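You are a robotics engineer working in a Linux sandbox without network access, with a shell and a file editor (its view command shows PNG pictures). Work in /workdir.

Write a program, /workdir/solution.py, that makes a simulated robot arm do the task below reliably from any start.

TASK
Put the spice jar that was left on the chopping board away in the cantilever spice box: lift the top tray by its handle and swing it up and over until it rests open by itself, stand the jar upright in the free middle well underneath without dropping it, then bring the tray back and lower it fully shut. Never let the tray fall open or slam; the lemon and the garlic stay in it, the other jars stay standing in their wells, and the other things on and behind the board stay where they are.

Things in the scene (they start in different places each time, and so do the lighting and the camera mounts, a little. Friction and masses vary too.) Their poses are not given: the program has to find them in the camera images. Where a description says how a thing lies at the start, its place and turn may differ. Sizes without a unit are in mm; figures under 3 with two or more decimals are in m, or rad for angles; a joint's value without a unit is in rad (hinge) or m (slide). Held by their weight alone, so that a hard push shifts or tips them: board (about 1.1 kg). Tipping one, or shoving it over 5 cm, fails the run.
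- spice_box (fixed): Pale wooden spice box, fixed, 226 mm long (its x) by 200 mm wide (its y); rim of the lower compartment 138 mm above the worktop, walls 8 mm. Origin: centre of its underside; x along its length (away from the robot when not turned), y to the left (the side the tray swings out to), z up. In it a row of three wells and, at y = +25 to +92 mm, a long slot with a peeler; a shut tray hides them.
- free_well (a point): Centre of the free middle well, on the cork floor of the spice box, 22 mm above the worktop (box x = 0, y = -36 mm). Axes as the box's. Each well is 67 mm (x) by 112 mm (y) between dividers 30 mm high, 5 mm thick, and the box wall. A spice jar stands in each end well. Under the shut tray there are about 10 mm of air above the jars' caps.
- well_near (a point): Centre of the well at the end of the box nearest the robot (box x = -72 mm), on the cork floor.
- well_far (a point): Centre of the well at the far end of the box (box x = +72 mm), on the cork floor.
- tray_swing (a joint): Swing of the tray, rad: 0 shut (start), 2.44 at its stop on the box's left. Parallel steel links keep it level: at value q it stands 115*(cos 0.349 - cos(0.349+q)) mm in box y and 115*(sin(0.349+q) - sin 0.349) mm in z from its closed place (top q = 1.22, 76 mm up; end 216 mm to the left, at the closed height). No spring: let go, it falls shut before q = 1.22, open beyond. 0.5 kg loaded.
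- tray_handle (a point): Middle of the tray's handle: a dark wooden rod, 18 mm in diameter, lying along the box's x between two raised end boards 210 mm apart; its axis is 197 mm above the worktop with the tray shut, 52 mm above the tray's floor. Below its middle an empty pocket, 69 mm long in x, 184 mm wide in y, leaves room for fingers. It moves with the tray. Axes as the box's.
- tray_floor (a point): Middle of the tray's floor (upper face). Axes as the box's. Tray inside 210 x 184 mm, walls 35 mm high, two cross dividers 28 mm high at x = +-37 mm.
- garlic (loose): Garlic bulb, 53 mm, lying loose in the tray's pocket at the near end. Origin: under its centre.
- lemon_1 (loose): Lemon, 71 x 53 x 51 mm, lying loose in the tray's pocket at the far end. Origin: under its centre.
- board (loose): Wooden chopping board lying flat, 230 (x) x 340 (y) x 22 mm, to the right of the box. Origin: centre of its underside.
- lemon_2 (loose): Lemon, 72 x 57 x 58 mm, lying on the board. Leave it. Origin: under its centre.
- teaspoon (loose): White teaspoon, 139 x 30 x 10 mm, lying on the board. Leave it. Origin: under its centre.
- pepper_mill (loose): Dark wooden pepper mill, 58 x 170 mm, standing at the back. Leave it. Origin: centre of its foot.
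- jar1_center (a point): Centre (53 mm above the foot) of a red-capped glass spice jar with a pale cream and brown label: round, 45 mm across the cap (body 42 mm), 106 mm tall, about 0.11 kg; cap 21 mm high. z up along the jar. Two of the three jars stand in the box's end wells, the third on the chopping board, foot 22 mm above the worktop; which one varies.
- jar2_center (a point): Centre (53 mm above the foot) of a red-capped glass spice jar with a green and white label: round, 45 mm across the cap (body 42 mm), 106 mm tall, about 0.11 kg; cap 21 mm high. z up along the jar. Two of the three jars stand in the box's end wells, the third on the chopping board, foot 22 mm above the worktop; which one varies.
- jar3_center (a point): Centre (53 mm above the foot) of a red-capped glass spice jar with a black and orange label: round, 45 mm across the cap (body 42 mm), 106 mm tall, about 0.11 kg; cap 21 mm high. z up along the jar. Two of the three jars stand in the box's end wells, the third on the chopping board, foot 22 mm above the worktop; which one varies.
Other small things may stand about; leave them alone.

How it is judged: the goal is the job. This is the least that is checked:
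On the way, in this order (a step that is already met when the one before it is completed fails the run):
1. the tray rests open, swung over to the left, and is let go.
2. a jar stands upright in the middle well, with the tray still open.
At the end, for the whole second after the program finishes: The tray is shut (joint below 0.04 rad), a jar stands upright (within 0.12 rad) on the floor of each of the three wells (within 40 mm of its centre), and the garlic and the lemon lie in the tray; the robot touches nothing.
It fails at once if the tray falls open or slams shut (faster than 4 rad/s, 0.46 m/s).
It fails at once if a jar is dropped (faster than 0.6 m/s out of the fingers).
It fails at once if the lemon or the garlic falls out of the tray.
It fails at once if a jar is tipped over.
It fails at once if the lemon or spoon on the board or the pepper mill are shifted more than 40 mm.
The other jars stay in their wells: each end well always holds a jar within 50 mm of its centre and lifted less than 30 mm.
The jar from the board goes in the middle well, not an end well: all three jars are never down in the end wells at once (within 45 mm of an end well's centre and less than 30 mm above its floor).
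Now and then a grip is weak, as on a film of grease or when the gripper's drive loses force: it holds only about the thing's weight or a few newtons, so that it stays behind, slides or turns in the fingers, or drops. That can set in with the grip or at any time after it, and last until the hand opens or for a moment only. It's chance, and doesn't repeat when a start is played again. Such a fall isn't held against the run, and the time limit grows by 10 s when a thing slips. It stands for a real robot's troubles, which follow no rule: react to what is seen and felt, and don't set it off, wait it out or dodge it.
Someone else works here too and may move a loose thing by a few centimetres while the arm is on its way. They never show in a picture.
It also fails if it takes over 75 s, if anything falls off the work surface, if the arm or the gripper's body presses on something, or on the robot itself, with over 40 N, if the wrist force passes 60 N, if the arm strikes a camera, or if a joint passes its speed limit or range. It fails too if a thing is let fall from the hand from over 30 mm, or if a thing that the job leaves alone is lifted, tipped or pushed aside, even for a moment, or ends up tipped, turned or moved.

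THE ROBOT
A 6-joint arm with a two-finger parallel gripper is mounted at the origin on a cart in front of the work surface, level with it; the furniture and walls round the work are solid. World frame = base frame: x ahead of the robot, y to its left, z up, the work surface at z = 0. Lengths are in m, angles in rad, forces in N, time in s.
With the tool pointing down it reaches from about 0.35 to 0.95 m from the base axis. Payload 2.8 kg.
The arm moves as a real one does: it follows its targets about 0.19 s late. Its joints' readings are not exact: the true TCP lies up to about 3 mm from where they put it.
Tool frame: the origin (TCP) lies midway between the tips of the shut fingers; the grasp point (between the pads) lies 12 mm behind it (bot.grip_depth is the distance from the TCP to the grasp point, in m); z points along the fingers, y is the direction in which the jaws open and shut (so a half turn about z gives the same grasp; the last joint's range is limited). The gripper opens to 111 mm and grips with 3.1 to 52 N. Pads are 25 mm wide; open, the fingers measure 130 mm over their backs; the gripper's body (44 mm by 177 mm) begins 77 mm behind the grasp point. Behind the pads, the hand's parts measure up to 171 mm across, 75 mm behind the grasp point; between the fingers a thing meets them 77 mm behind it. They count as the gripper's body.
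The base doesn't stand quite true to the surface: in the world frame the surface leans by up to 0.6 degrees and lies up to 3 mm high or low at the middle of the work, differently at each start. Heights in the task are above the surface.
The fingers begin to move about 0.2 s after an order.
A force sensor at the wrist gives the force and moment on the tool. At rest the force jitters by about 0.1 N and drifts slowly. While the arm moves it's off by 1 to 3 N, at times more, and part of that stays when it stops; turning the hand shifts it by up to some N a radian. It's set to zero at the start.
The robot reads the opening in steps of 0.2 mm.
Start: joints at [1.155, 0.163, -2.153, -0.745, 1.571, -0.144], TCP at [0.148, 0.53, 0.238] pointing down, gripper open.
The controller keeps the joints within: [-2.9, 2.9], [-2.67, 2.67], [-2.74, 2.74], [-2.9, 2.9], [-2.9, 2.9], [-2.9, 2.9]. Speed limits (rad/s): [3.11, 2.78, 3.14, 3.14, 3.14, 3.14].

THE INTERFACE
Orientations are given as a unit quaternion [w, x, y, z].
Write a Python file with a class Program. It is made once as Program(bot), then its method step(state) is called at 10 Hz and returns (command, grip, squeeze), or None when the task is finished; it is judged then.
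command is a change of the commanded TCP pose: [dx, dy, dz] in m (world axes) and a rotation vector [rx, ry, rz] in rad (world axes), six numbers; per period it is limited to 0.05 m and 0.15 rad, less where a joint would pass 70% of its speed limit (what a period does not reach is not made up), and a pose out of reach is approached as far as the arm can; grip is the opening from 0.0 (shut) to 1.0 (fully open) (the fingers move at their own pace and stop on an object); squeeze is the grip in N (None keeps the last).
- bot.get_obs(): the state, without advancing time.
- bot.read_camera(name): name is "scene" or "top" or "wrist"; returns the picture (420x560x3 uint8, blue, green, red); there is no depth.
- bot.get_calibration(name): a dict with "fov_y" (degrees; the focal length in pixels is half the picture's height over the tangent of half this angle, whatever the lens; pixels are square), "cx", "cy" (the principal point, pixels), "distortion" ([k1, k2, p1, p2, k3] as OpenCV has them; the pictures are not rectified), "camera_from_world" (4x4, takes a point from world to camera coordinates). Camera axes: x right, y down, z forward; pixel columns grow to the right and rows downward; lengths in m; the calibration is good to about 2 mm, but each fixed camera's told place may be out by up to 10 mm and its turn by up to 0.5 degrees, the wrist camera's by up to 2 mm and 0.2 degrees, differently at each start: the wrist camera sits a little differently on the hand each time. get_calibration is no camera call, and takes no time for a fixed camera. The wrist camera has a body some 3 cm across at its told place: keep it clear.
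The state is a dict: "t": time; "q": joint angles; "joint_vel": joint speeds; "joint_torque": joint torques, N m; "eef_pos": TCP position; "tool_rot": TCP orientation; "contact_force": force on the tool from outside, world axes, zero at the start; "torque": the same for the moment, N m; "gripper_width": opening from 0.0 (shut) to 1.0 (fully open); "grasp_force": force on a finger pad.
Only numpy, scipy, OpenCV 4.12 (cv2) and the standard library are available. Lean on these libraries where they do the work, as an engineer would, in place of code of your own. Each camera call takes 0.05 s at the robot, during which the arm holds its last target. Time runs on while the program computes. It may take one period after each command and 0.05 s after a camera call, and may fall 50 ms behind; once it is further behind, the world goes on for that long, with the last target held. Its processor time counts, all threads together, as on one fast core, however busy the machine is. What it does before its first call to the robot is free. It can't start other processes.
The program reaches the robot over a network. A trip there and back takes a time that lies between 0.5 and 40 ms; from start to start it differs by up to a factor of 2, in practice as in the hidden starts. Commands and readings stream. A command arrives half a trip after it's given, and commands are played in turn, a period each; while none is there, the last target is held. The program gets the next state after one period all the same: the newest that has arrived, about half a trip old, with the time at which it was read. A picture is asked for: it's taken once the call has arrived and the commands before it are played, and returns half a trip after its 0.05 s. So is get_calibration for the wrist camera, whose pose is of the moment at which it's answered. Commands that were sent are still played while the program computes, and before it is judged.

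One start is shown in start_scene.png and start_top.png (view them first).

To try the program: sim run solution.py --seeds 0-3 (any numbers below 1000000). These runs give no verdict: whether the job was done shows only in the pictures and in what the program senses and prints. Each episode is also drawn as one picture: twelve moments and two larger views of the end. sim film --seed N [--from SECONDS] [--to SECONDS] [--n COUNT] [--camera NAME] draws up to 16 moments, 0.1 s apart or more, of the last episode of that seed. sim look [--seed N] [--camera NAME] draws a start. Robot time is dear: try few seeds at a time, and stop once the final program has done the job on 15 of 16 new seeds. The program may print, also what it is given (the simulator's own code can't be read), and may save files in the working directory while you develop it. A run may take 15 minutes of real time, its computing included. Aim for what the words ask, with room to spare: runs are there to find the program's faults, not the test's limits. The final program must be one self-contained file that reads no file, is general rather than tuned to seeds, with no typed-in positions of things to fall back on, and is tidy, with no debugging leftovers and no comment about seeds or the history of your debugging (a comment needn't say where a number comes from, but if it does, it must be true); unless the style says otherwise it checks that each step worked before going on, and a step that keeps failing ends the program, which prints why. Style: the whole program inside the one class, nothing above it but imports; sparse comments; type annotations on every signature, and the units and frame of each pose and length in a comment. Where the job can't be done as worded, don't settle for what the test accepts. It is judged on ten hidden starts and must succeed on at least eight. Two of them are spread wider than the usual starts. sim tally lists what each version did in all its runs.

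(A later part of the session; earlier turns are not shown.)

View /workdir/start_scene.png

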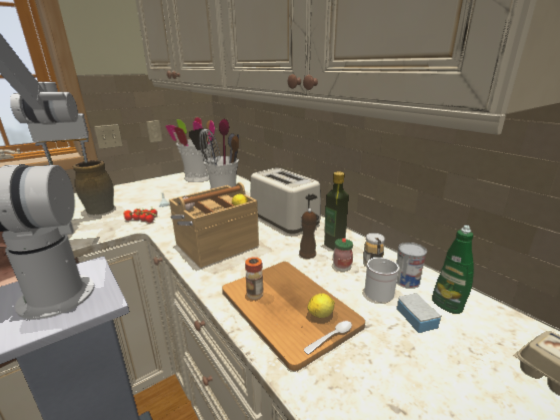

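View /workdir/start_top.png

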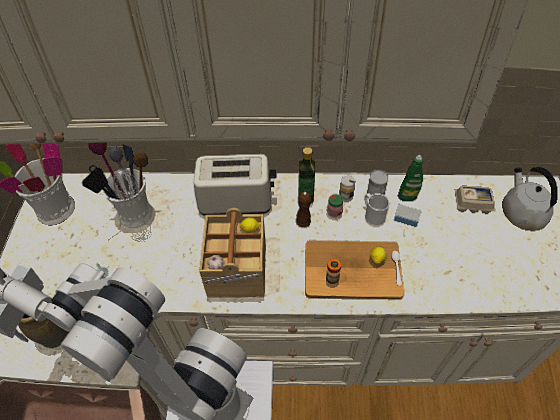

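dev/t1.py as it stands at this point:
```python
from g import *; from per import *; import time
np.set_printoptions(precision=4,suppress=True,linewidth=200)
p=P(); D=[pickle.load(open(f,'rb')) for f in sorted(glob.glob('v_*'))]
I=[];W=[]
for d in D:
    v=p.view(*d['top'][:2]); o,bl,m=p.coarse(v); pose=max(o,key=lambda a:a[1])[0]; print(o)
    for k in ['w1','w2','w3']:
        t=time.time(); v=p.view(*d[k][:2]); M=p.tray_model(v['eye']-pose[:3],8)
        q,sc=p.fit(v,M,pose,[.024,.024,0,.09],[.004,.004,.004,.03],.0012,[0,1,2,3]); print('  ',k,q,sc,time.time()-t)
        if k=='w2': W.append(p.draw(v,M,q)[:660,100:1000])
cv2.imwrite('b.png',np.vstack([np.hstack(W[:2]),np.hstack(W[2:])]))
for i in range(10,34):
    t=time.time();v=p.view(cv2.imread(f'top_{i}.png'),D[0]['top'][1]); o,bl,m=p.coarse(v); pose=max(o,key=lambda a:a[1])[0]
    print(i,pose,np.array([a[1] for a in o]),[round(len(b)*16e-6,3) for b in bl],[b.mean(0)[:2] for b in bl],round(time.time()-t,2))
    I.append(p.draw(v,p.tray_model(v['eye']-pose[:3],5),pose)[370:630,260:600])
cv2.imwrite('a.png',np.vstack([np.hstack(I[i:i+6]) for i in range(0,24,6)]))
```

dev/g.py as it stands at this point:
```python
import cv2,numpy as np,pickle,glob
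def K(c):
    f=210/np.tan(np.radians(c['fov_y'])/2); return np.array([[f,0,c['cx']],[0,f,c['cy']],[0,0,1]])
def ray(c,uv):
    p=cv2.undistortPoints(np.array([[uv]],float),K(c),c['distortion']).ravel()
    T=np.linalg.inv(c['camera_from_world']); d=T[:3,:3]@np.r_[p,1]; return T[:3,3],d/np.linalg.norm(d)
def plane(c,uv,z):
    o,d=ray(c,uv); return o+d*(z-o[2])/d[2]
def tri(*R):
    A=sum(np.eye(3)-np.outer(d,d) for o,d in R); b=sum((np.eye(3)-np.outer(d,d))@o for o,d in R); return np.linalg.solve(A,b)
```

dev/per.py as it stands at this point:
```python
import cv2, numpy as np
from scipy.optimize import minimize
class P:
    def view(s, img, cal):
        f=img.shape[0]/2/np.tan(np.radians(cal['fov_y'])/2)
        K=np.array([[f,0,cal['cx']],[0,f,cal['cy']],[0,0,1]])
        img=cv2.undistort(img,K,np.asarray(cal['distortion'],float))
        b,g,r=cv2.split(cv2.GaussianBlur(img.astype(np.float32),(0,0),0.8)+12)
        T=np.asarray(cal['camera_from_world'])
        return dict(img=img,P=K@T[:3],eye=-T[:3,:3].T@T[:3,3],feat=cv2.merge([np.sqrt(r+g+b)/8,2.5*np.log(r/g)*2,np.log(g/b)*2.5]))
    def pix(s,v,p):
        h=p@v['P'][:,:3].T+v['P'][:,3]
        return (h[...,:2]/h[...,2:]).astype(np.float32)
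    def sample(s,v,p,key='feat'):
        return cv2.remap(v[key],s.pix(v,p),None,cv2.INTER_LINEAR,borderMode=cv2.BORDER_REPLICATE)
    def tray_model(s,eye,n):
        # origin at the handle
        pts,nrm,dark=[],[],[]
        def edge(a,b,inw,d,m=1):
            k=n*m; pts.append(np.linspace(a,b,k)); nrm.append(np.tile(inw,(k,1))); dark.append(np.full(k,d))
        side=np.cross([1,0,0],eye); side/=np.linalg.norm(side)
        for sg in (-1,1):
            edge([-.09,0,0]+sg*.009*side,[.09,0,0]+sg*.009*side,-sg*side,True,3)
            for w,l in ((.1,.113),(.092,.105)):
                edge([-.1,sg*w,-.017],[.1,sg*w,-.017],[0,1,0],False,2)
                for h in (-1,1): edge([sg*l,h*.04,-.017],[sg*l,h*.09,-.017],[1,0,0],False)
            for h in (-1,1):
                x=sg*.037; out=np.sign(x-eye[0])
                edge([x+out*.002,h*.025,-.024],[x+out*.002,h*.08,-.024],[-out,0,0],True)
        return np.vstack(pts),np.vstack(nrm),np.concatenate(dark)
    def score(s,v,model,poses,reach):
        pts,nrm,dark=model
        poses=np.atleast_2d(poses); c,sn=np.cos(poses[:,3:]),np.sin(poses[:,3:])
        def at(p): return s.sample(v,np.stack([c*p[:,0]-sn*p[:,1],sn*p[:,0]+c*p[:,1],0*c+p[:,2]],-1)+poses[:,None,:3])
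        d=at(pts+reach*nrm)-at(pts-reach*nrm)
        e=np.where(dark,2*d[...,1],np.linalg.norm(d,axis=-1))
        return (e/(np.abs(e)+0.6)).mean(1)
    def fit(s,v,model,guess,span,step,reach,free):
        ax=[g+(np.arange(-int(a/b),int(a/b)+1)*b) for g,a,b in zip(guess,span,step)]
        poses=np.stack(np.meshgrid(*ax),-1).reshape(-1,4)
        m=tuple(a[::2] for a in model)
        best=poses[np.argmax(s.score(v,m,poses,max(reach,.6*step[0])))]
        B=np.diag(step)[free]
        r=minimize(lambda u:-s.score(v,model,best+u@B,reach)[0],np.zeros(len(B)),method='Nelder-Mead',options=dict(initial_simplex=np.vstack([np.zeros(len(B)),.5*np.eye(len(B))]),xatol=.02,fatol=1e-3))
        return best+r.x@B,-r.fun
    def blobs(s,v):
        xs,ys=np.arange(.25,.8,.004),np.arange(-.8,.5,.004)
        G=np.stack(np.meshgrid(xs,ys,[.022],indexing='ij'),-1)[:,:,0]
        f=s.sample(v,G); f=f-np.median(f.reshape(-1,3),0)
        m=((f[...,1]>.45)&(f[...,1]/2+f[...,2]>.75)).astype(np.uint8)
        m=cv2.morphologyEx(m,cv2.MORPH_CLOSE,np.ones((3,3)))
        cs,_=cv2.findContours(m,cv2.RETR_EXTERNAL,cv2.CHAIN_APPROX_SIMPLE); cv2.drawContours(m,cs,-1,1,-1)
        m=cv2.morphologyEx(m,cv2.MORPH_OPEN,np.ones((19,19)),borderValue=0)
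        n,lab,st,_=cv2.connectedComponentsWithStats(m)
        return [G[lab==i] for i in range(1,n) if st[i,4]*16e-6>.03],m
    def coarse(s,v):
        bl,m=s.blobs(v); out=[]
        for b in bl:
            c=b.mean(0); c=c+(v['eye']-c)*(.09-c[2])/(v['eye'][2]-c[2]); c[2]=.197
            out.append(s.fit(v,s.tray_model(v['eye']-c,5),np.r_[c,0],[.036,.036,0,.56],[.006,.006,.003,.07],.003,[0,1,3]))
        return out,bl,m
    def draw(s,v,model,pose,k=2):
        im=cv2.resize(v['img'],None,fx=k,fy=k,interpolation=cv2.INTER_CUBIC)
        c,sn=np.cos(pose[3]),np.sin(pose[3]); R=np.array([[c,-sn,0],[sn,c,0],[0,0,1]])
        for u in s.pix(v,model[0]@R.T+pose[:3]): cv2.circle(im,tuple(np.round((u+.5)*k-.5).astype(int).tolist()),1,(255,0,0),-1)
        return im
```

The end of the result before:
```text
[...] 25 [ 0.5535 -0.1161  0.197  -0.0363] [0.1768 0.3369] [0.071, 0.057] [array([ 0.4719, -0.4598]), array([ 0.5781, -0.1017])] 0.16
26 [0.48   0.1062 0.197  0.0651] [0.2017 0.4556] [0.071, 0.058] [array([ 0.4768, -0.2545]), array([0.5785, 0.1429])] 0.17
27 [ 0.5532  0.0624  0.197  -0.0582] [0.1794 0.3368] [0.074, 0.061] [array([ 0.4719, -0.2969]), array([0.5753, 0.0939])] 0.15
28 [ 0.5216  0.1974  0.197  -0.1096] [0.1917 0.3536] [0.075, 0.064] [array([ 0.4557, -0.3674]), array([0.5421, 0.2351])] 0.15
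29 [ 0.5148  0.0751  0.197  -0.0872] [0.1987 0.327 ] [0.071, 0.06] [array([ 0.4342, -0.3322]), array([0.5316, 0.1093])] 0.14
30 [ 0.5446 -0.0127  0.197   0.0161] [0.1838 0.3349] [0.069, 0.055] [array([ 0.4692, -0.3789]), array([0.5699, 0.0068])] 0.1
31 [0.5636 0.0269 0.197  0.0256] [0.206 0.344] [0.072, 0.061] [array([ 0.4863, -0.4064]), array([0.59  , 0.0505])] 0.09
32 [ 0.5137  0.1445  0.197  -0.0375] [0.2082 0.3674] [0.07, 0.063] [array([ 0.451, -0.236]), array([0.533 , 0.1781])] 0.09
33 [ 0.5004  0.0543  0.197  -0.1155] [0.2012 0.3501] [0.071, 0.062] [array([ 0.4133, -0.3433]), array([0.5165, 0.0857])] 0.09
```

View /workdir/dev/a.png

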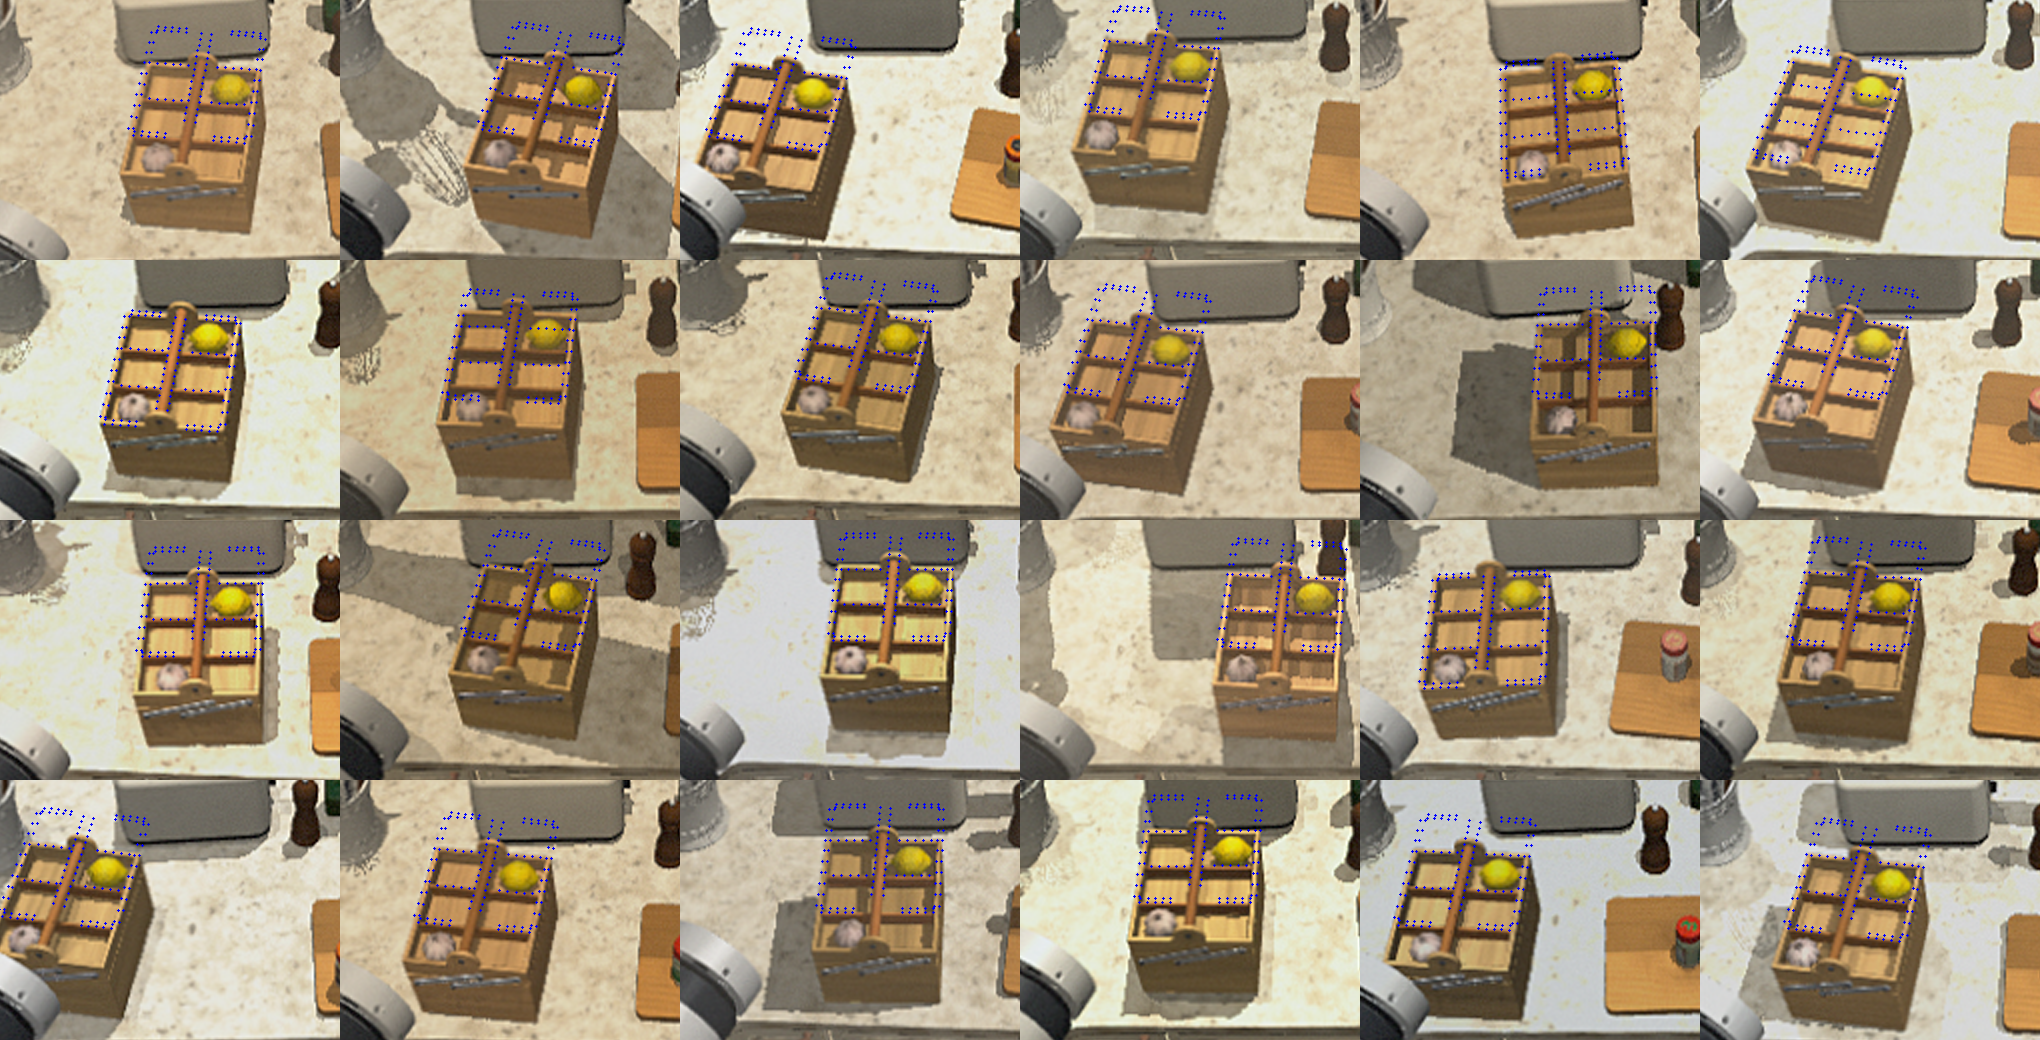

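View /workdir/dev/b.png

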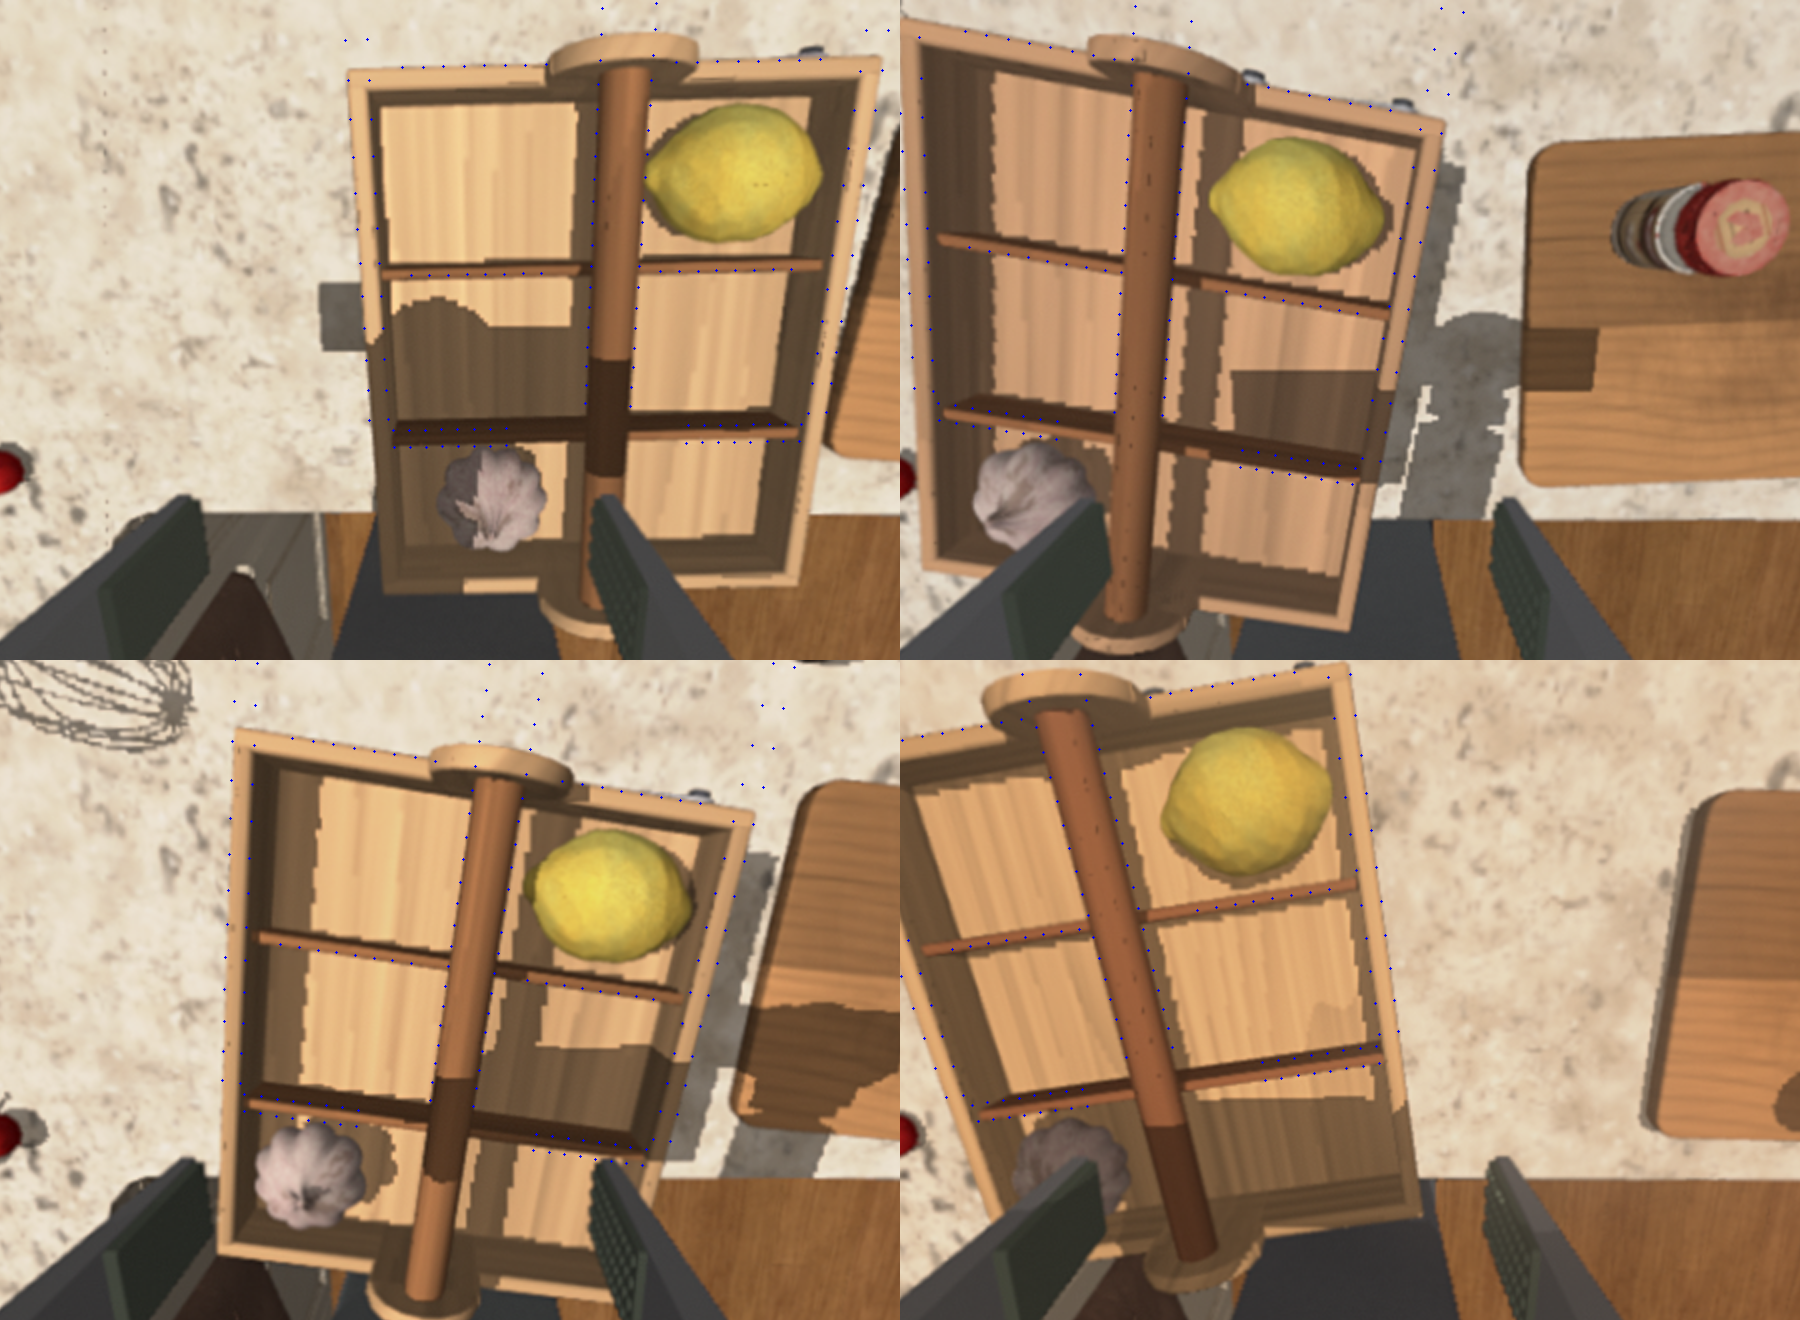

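```bash
cd /workdir/dev; sed -i 's/(.09-c\[2\])/(.15-c[2])/; s/\[.036,.036,0,.56\]/[.06,.03,0,.56]/' per.py; python3 t1.py
```

View /workdir/dev/a.png

View /workdir/dev/b.png

```text
[(array([ 0.375 , -0.4374,  0.197 , -0.1062]), np.float64(0.21359549462795258)), (array([ 0.4713, -0.0818,  0.197 ,  0.0305]), np.float64(0.4774153530597687))]
   w1 [ 0.4712 -0.0763  0.1918  0.0206] 0.48543623089790344 0.04915976524353027
   w2 [ 0.4709 -0.076   0.1916  0.0223] 0.5167791247367859 0.05462980270385742
   w3 [ 0.4709 -0.076   0.1915  0.0209] 0.5247951149940491 0.05103754997253418
[(array([ 0.3816, -0.2773,  0.197 , -0.023 ]), np.float64(0.22801056504249573)), (array([ 0.4824,  0.0669,  0.197 , -0.1656]), np.float64(0.46723315119743347))]
   w1 [ 0.4686  0.0691  0.1981 -0.17  ] 0.4672943353652954 0.06548810005187988
   w2 [ 0.4687  0.0687  0.1995 -0.1703] 0.51106858253479 0.07538390159606934
   w3 [ 0.4686  0.0687  0.1994 -0.1707] 0.4940124750137329 0.04534626007080078
[(array([ 0.3796, -0.3737,  0.197 , -0.1142]), np.float64(0.24135227501392365)), (array([ 0.4722, -0.0108,  0.197 , -0.1421]), np.float64(0.4931032657623291))]
   w1 [ 0.4557 -0.0155  0.1942 -0.1474] 0.5461937189102173 0.04668307304382324
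   w2 [ 0.4555 -0.0149  0.1946 -0.1458] 0.5480543375015259 0.044775962829589844
   w3 [ 0.4555 -0.0149  0.1945 -0.1464] 0.5342217683792114 0.043116092681884766
[(array([ 0.3451, -0.3444,  0.197 ,  0.2766]), np.float64(0.21053022146224976)), (array([0.4697, 0.0808, 0.197 , 0.1483]), np.float64(0.5121551752090454))]
   w1 [0.4765 0.0696 0.1951 0.1447] 0.46451085805892944 0.07032990455627441
   w2 [0.476  0.0703 0.1953 0.1439] 0.5219444632530212 0.05791640281677246
   w3 [0.476  0.0702 0.1954 0.1447] 0.5347366333007812 0.05222272872924805
10 [ 0.4592 -0.0035  0.197  -0.0733] [0.1858 0.4237] [0.07, 0.058] [array([ 0.4572, -0.3792]), array([0.5519, 0.0148])] 0.18
11 [ 0.4598 -0.0195  0.197  -0.1742] [0.202 0.457] [0.072, 0.063] [array([ 0.4458, -0.3998]), array([ 0.5521, -0.005 ])] 0.17
12 [ 0.4482  0.161   0.197  -0.1333] [0.2311 0.5048] [0.07, 0.057] [array([ 0.4484, -0.2994]), array([0.5465, 0.1815])] 0.17
13 [ 0.5005  0.1073  0.197  -0.0818] [0.2379 0.4418] [0.074, 0.062] [array([ 0.4703, -0.3211]), array([0.5989, 0.1417])] 0.16
14 [ 0.4564 -0.0202  0.197   0.1443] [0.2219 0.4758] [0.074, 0.055] [array([ 0.4437, -0.4072]), array([0.5506, 0.003 ])] 0.2
15 [ 0.456   0.1025  0.197  -0.1719] [0.2242 0.4969] [0.075, 0.058] [array([ 0.4339, -0.3538]), array([0.5516, 0.1342])] 0.21
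16 [ 0.4781  0.0304  0.197  -0.0578] [0.2612 0.5353] [0.075, 0.062] [array([ 0.4577, -0.4504]), array([0.574 , 0.0533])] 0.17
17 [ 0.4828  0.0376  0.197  -0.0253] [0.2234 0.4199] [0.075, 0.049] [array([ 0.4652, -0.3315]), array([0.598 , 0.0568])] 0.16
18 [ 0.4861  0.0223  0.197  -0.1536] [0.2249 0.4763] [0.069, 0.055] [array([ 0.4802, -0.391 ]), array([0.5845, 0.0505])] 0.17
19 [ 0.4591  0.1341  0.197  -0.1314] [0.1917 0.436 ] [0.064, 0.041] [array([ 0.4482, -0.2895]), array([0.5562, 0.1618])] 0.17
20 [ 0.4619 -0.0729  0.197   0.0503] [0.223  0.4752] [0.049, 0.058] [array([ 0.4436, -0.4802]), array([ 0.5584, -0.0546])] 0.15
21 [ 0.4724  0.0969  0.197  -0.1603] [0.2313 0.4698] [0.071, 0.044] [array([ 0.4517, -0.2877]), array([0.5725, 0.1137])] 0.18
22 [ 0.4665 -0.0151  0.197   0.03  ] [0.2337 0.553 ] [0.072, 0.057] [array([ 0.4549, -0.3526]), array([0.5604, 0.0072])] 0.15
23 [ 0.4873  0.0125  0.197  -0.1309] [0.2354 0.4701] [0.068, 0.059] [array([ 0.4712, -0.3768]), array([0.5865, 0.0375])] 0.19
24 [ 0.4962 -0.0283  0.197  -0.0123] [0.2603 0.5357] [0.075, 0.061] [array([ 0.4577, -0.4615]), array([ 0.5936, -0.0085])] 0.15
25 [ 0.4802 -0.1139  0.197  -0.0359] [0.2143 0.4756] [0.071, 0.057] [array([ 0.4719, -0.4598]), array([ 0.5781, -0.1017])] 0.16
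26 [0.4801 0.1064 0.197  0.0665] [0.1986 0.4557] [0.071, 0.058] [array([ 0.4768, -0.2545]), array([0.5785, 0.1429])] 0.2
27 [ 0.4788  0.0677  0.197  -0.0681] [0.2319 0.478 ] [0.074, 0.061] [array([ 0.4719, -0.2969]), array([0.5753, 0.0939])] 0.16
28 [ 0.45    0.206   0.197  -0.1292] [0.22   0.5039] [0.075, 0.064] [array([ 0.4557, -0.3674]), array([0.5421, 0.2351])] 0.17
29 [ 0.4419  0.0811  0.197  -0.0856] [0.231  0.4528] [0.071, 0.06] [array([ 0.4342, -0.3322]), array([0.5316, 0.1093])] 0.2
30 [ 0.4715 -0.0144  0.197   0.0092] [0.2432 0.4809] [0.069, 0.055] [array([ 0.4692, -0.3789]), array([0.5699, 0.0068])] 0.17
31 [0.4882 0.0257 0.197  0.0028] [0.227  0.5251] [0.072, 0.061] [array([ 0.4863, -0.4064]), array([0.59  , 0.0505])] 0.16
32 [ 0.4402  0.1475  0.197  -0.0394] [0.2135 0.5389] [0.07, 0.063] [array([ 0.451, -0.236]), array([0.533 , 0.1781])] 0.18
33 [ 0.4284  0.0632  0.197  -0.1107] [0.2028 0.502 ] [0.071, 0.062] [array([ 0.4133, -0.3433]), array([0.5165, 0.0857])] 0.2
```

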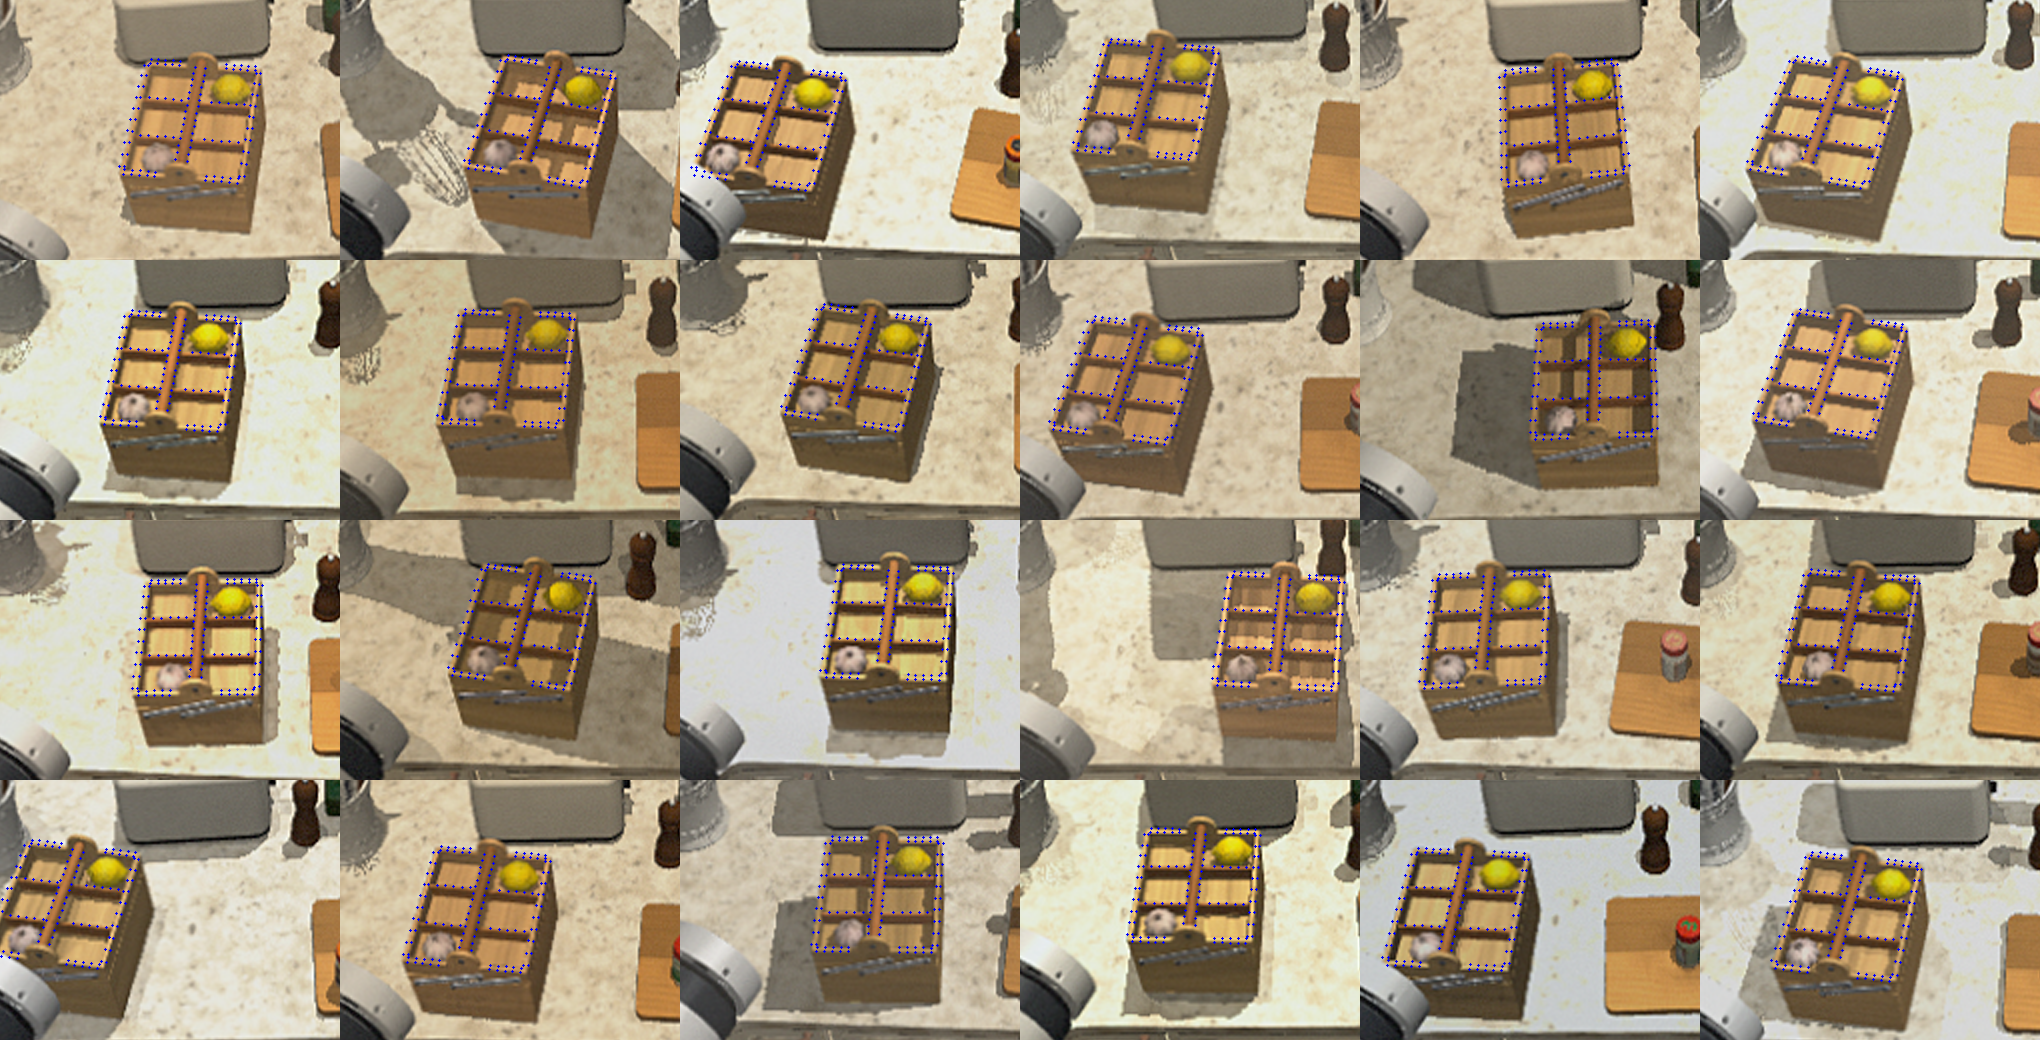

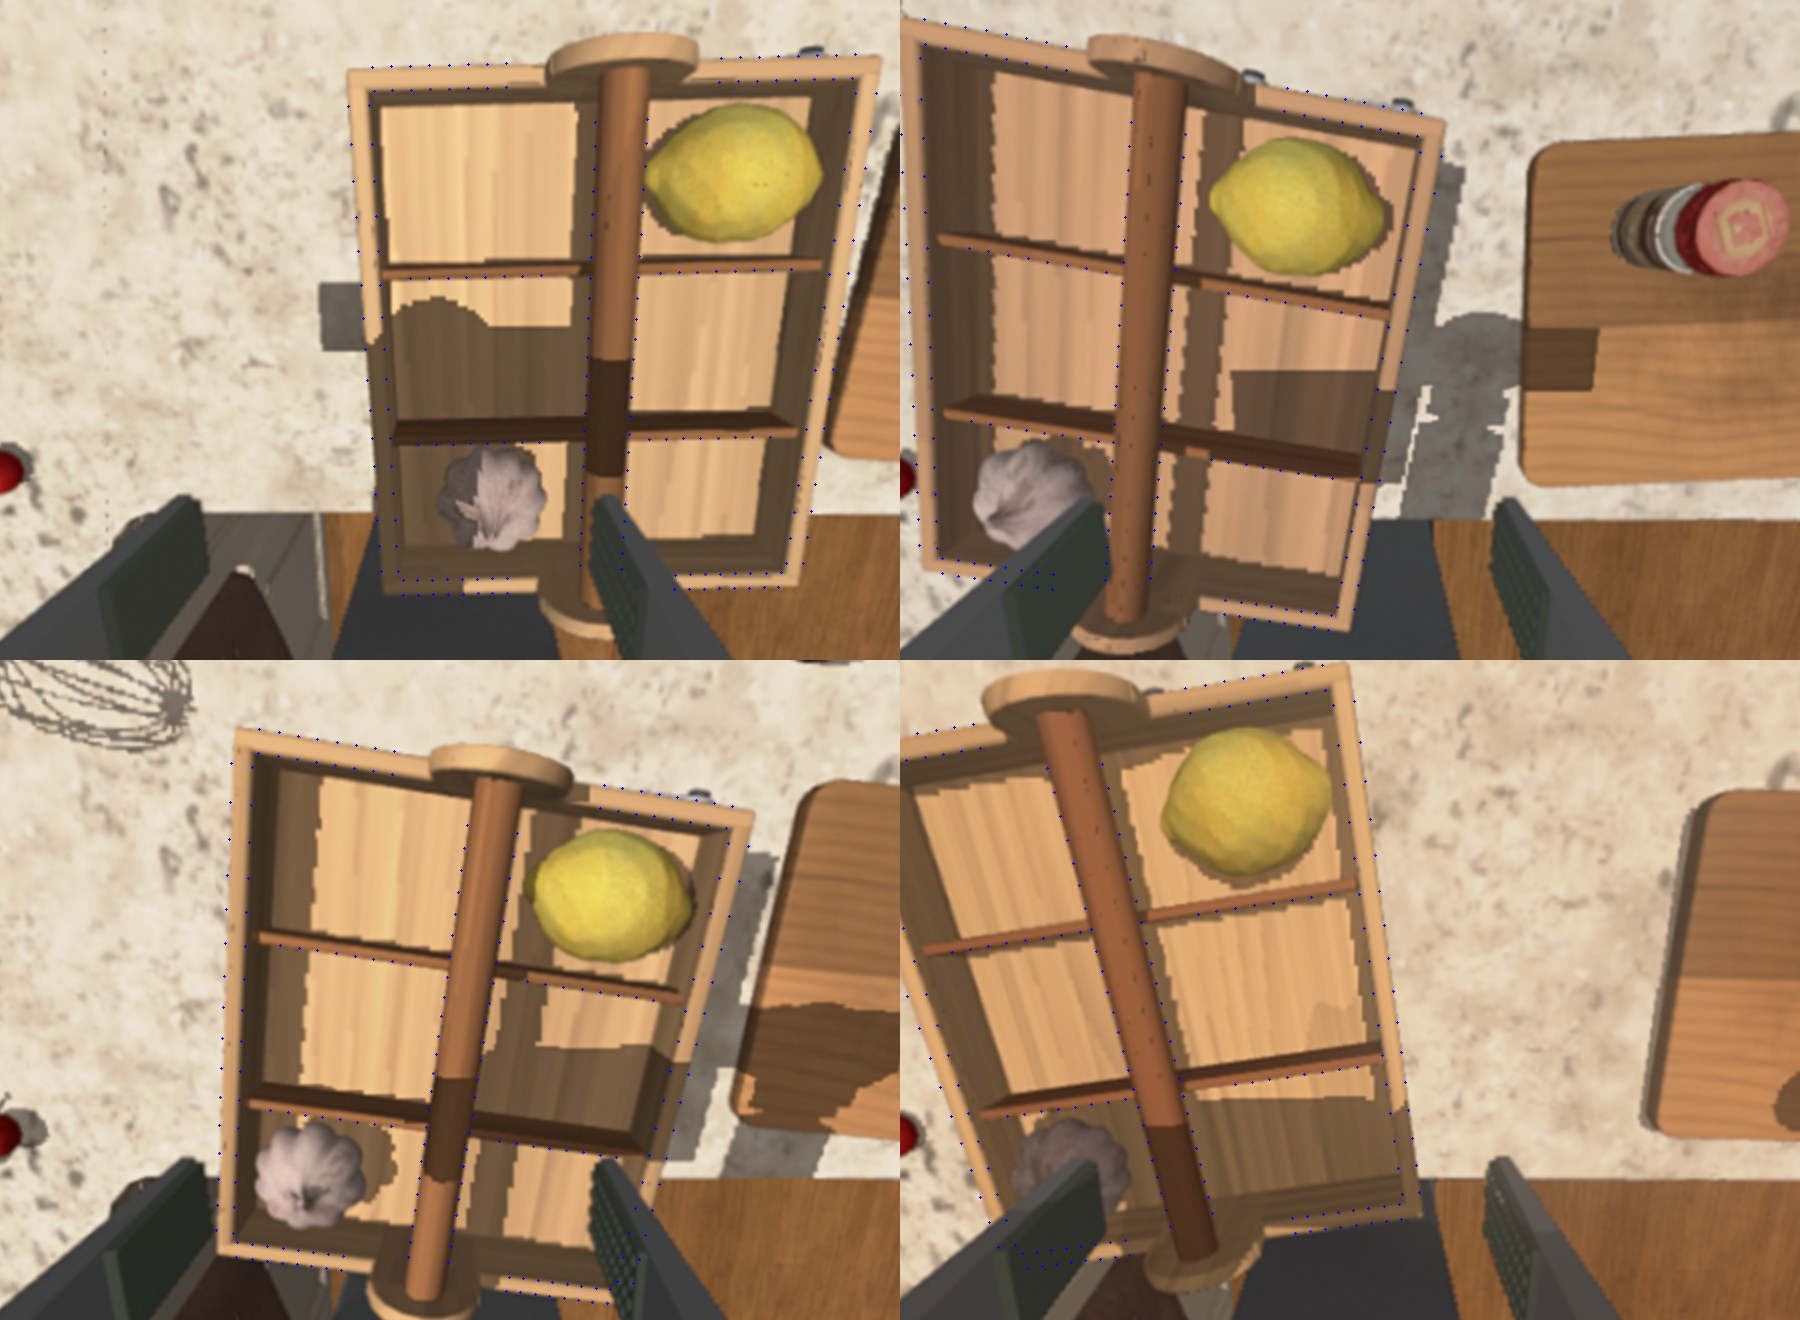

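```bash
cd /workdir/dev; python3 -c "
from g import *
np.set_printoptions(precision=3,suppress=True,linewidth=200)
d=pickle.load(open(sorted(glob.glob('start_*'))[0],'rb'))
s,t=d['scene'][1],d['top'][1]
def T(a,b): print(tri(ray(s,np.array(a)/2.5),ray(t,(np.array(b)-[0,1050])/2.5)))
T((483,320),(220,1485));T((553,297),(228,1408));T((580,340),(338,1437));T((428,161),(130,1386));T((1283,315),(1185,1385));T((848,420),(758,1405));T((785,520),(768,1512))
D=pickle.load(open(sorted(glob.glob('v_*'))[0],'rb'))
cv2.imwrite('a.png',np.vstack([cv2.resize(D[n][0],None,fx=2,fy=2,interpolation=cv2.INTER_CUBIC) for n in ['scene1','top1']]))
"
```

View /workdir/dev/a.png

```text
[0.66  0.473 0.295]
[0.801 0.488 0.313]
[0.775 0.335 0.265]
[0.599 0.479 0.552]
[ 0.635 -0.772  0.482]
[ 0.828 -0.262  0.257]
[ 0.717 -0.273  0.152]
```

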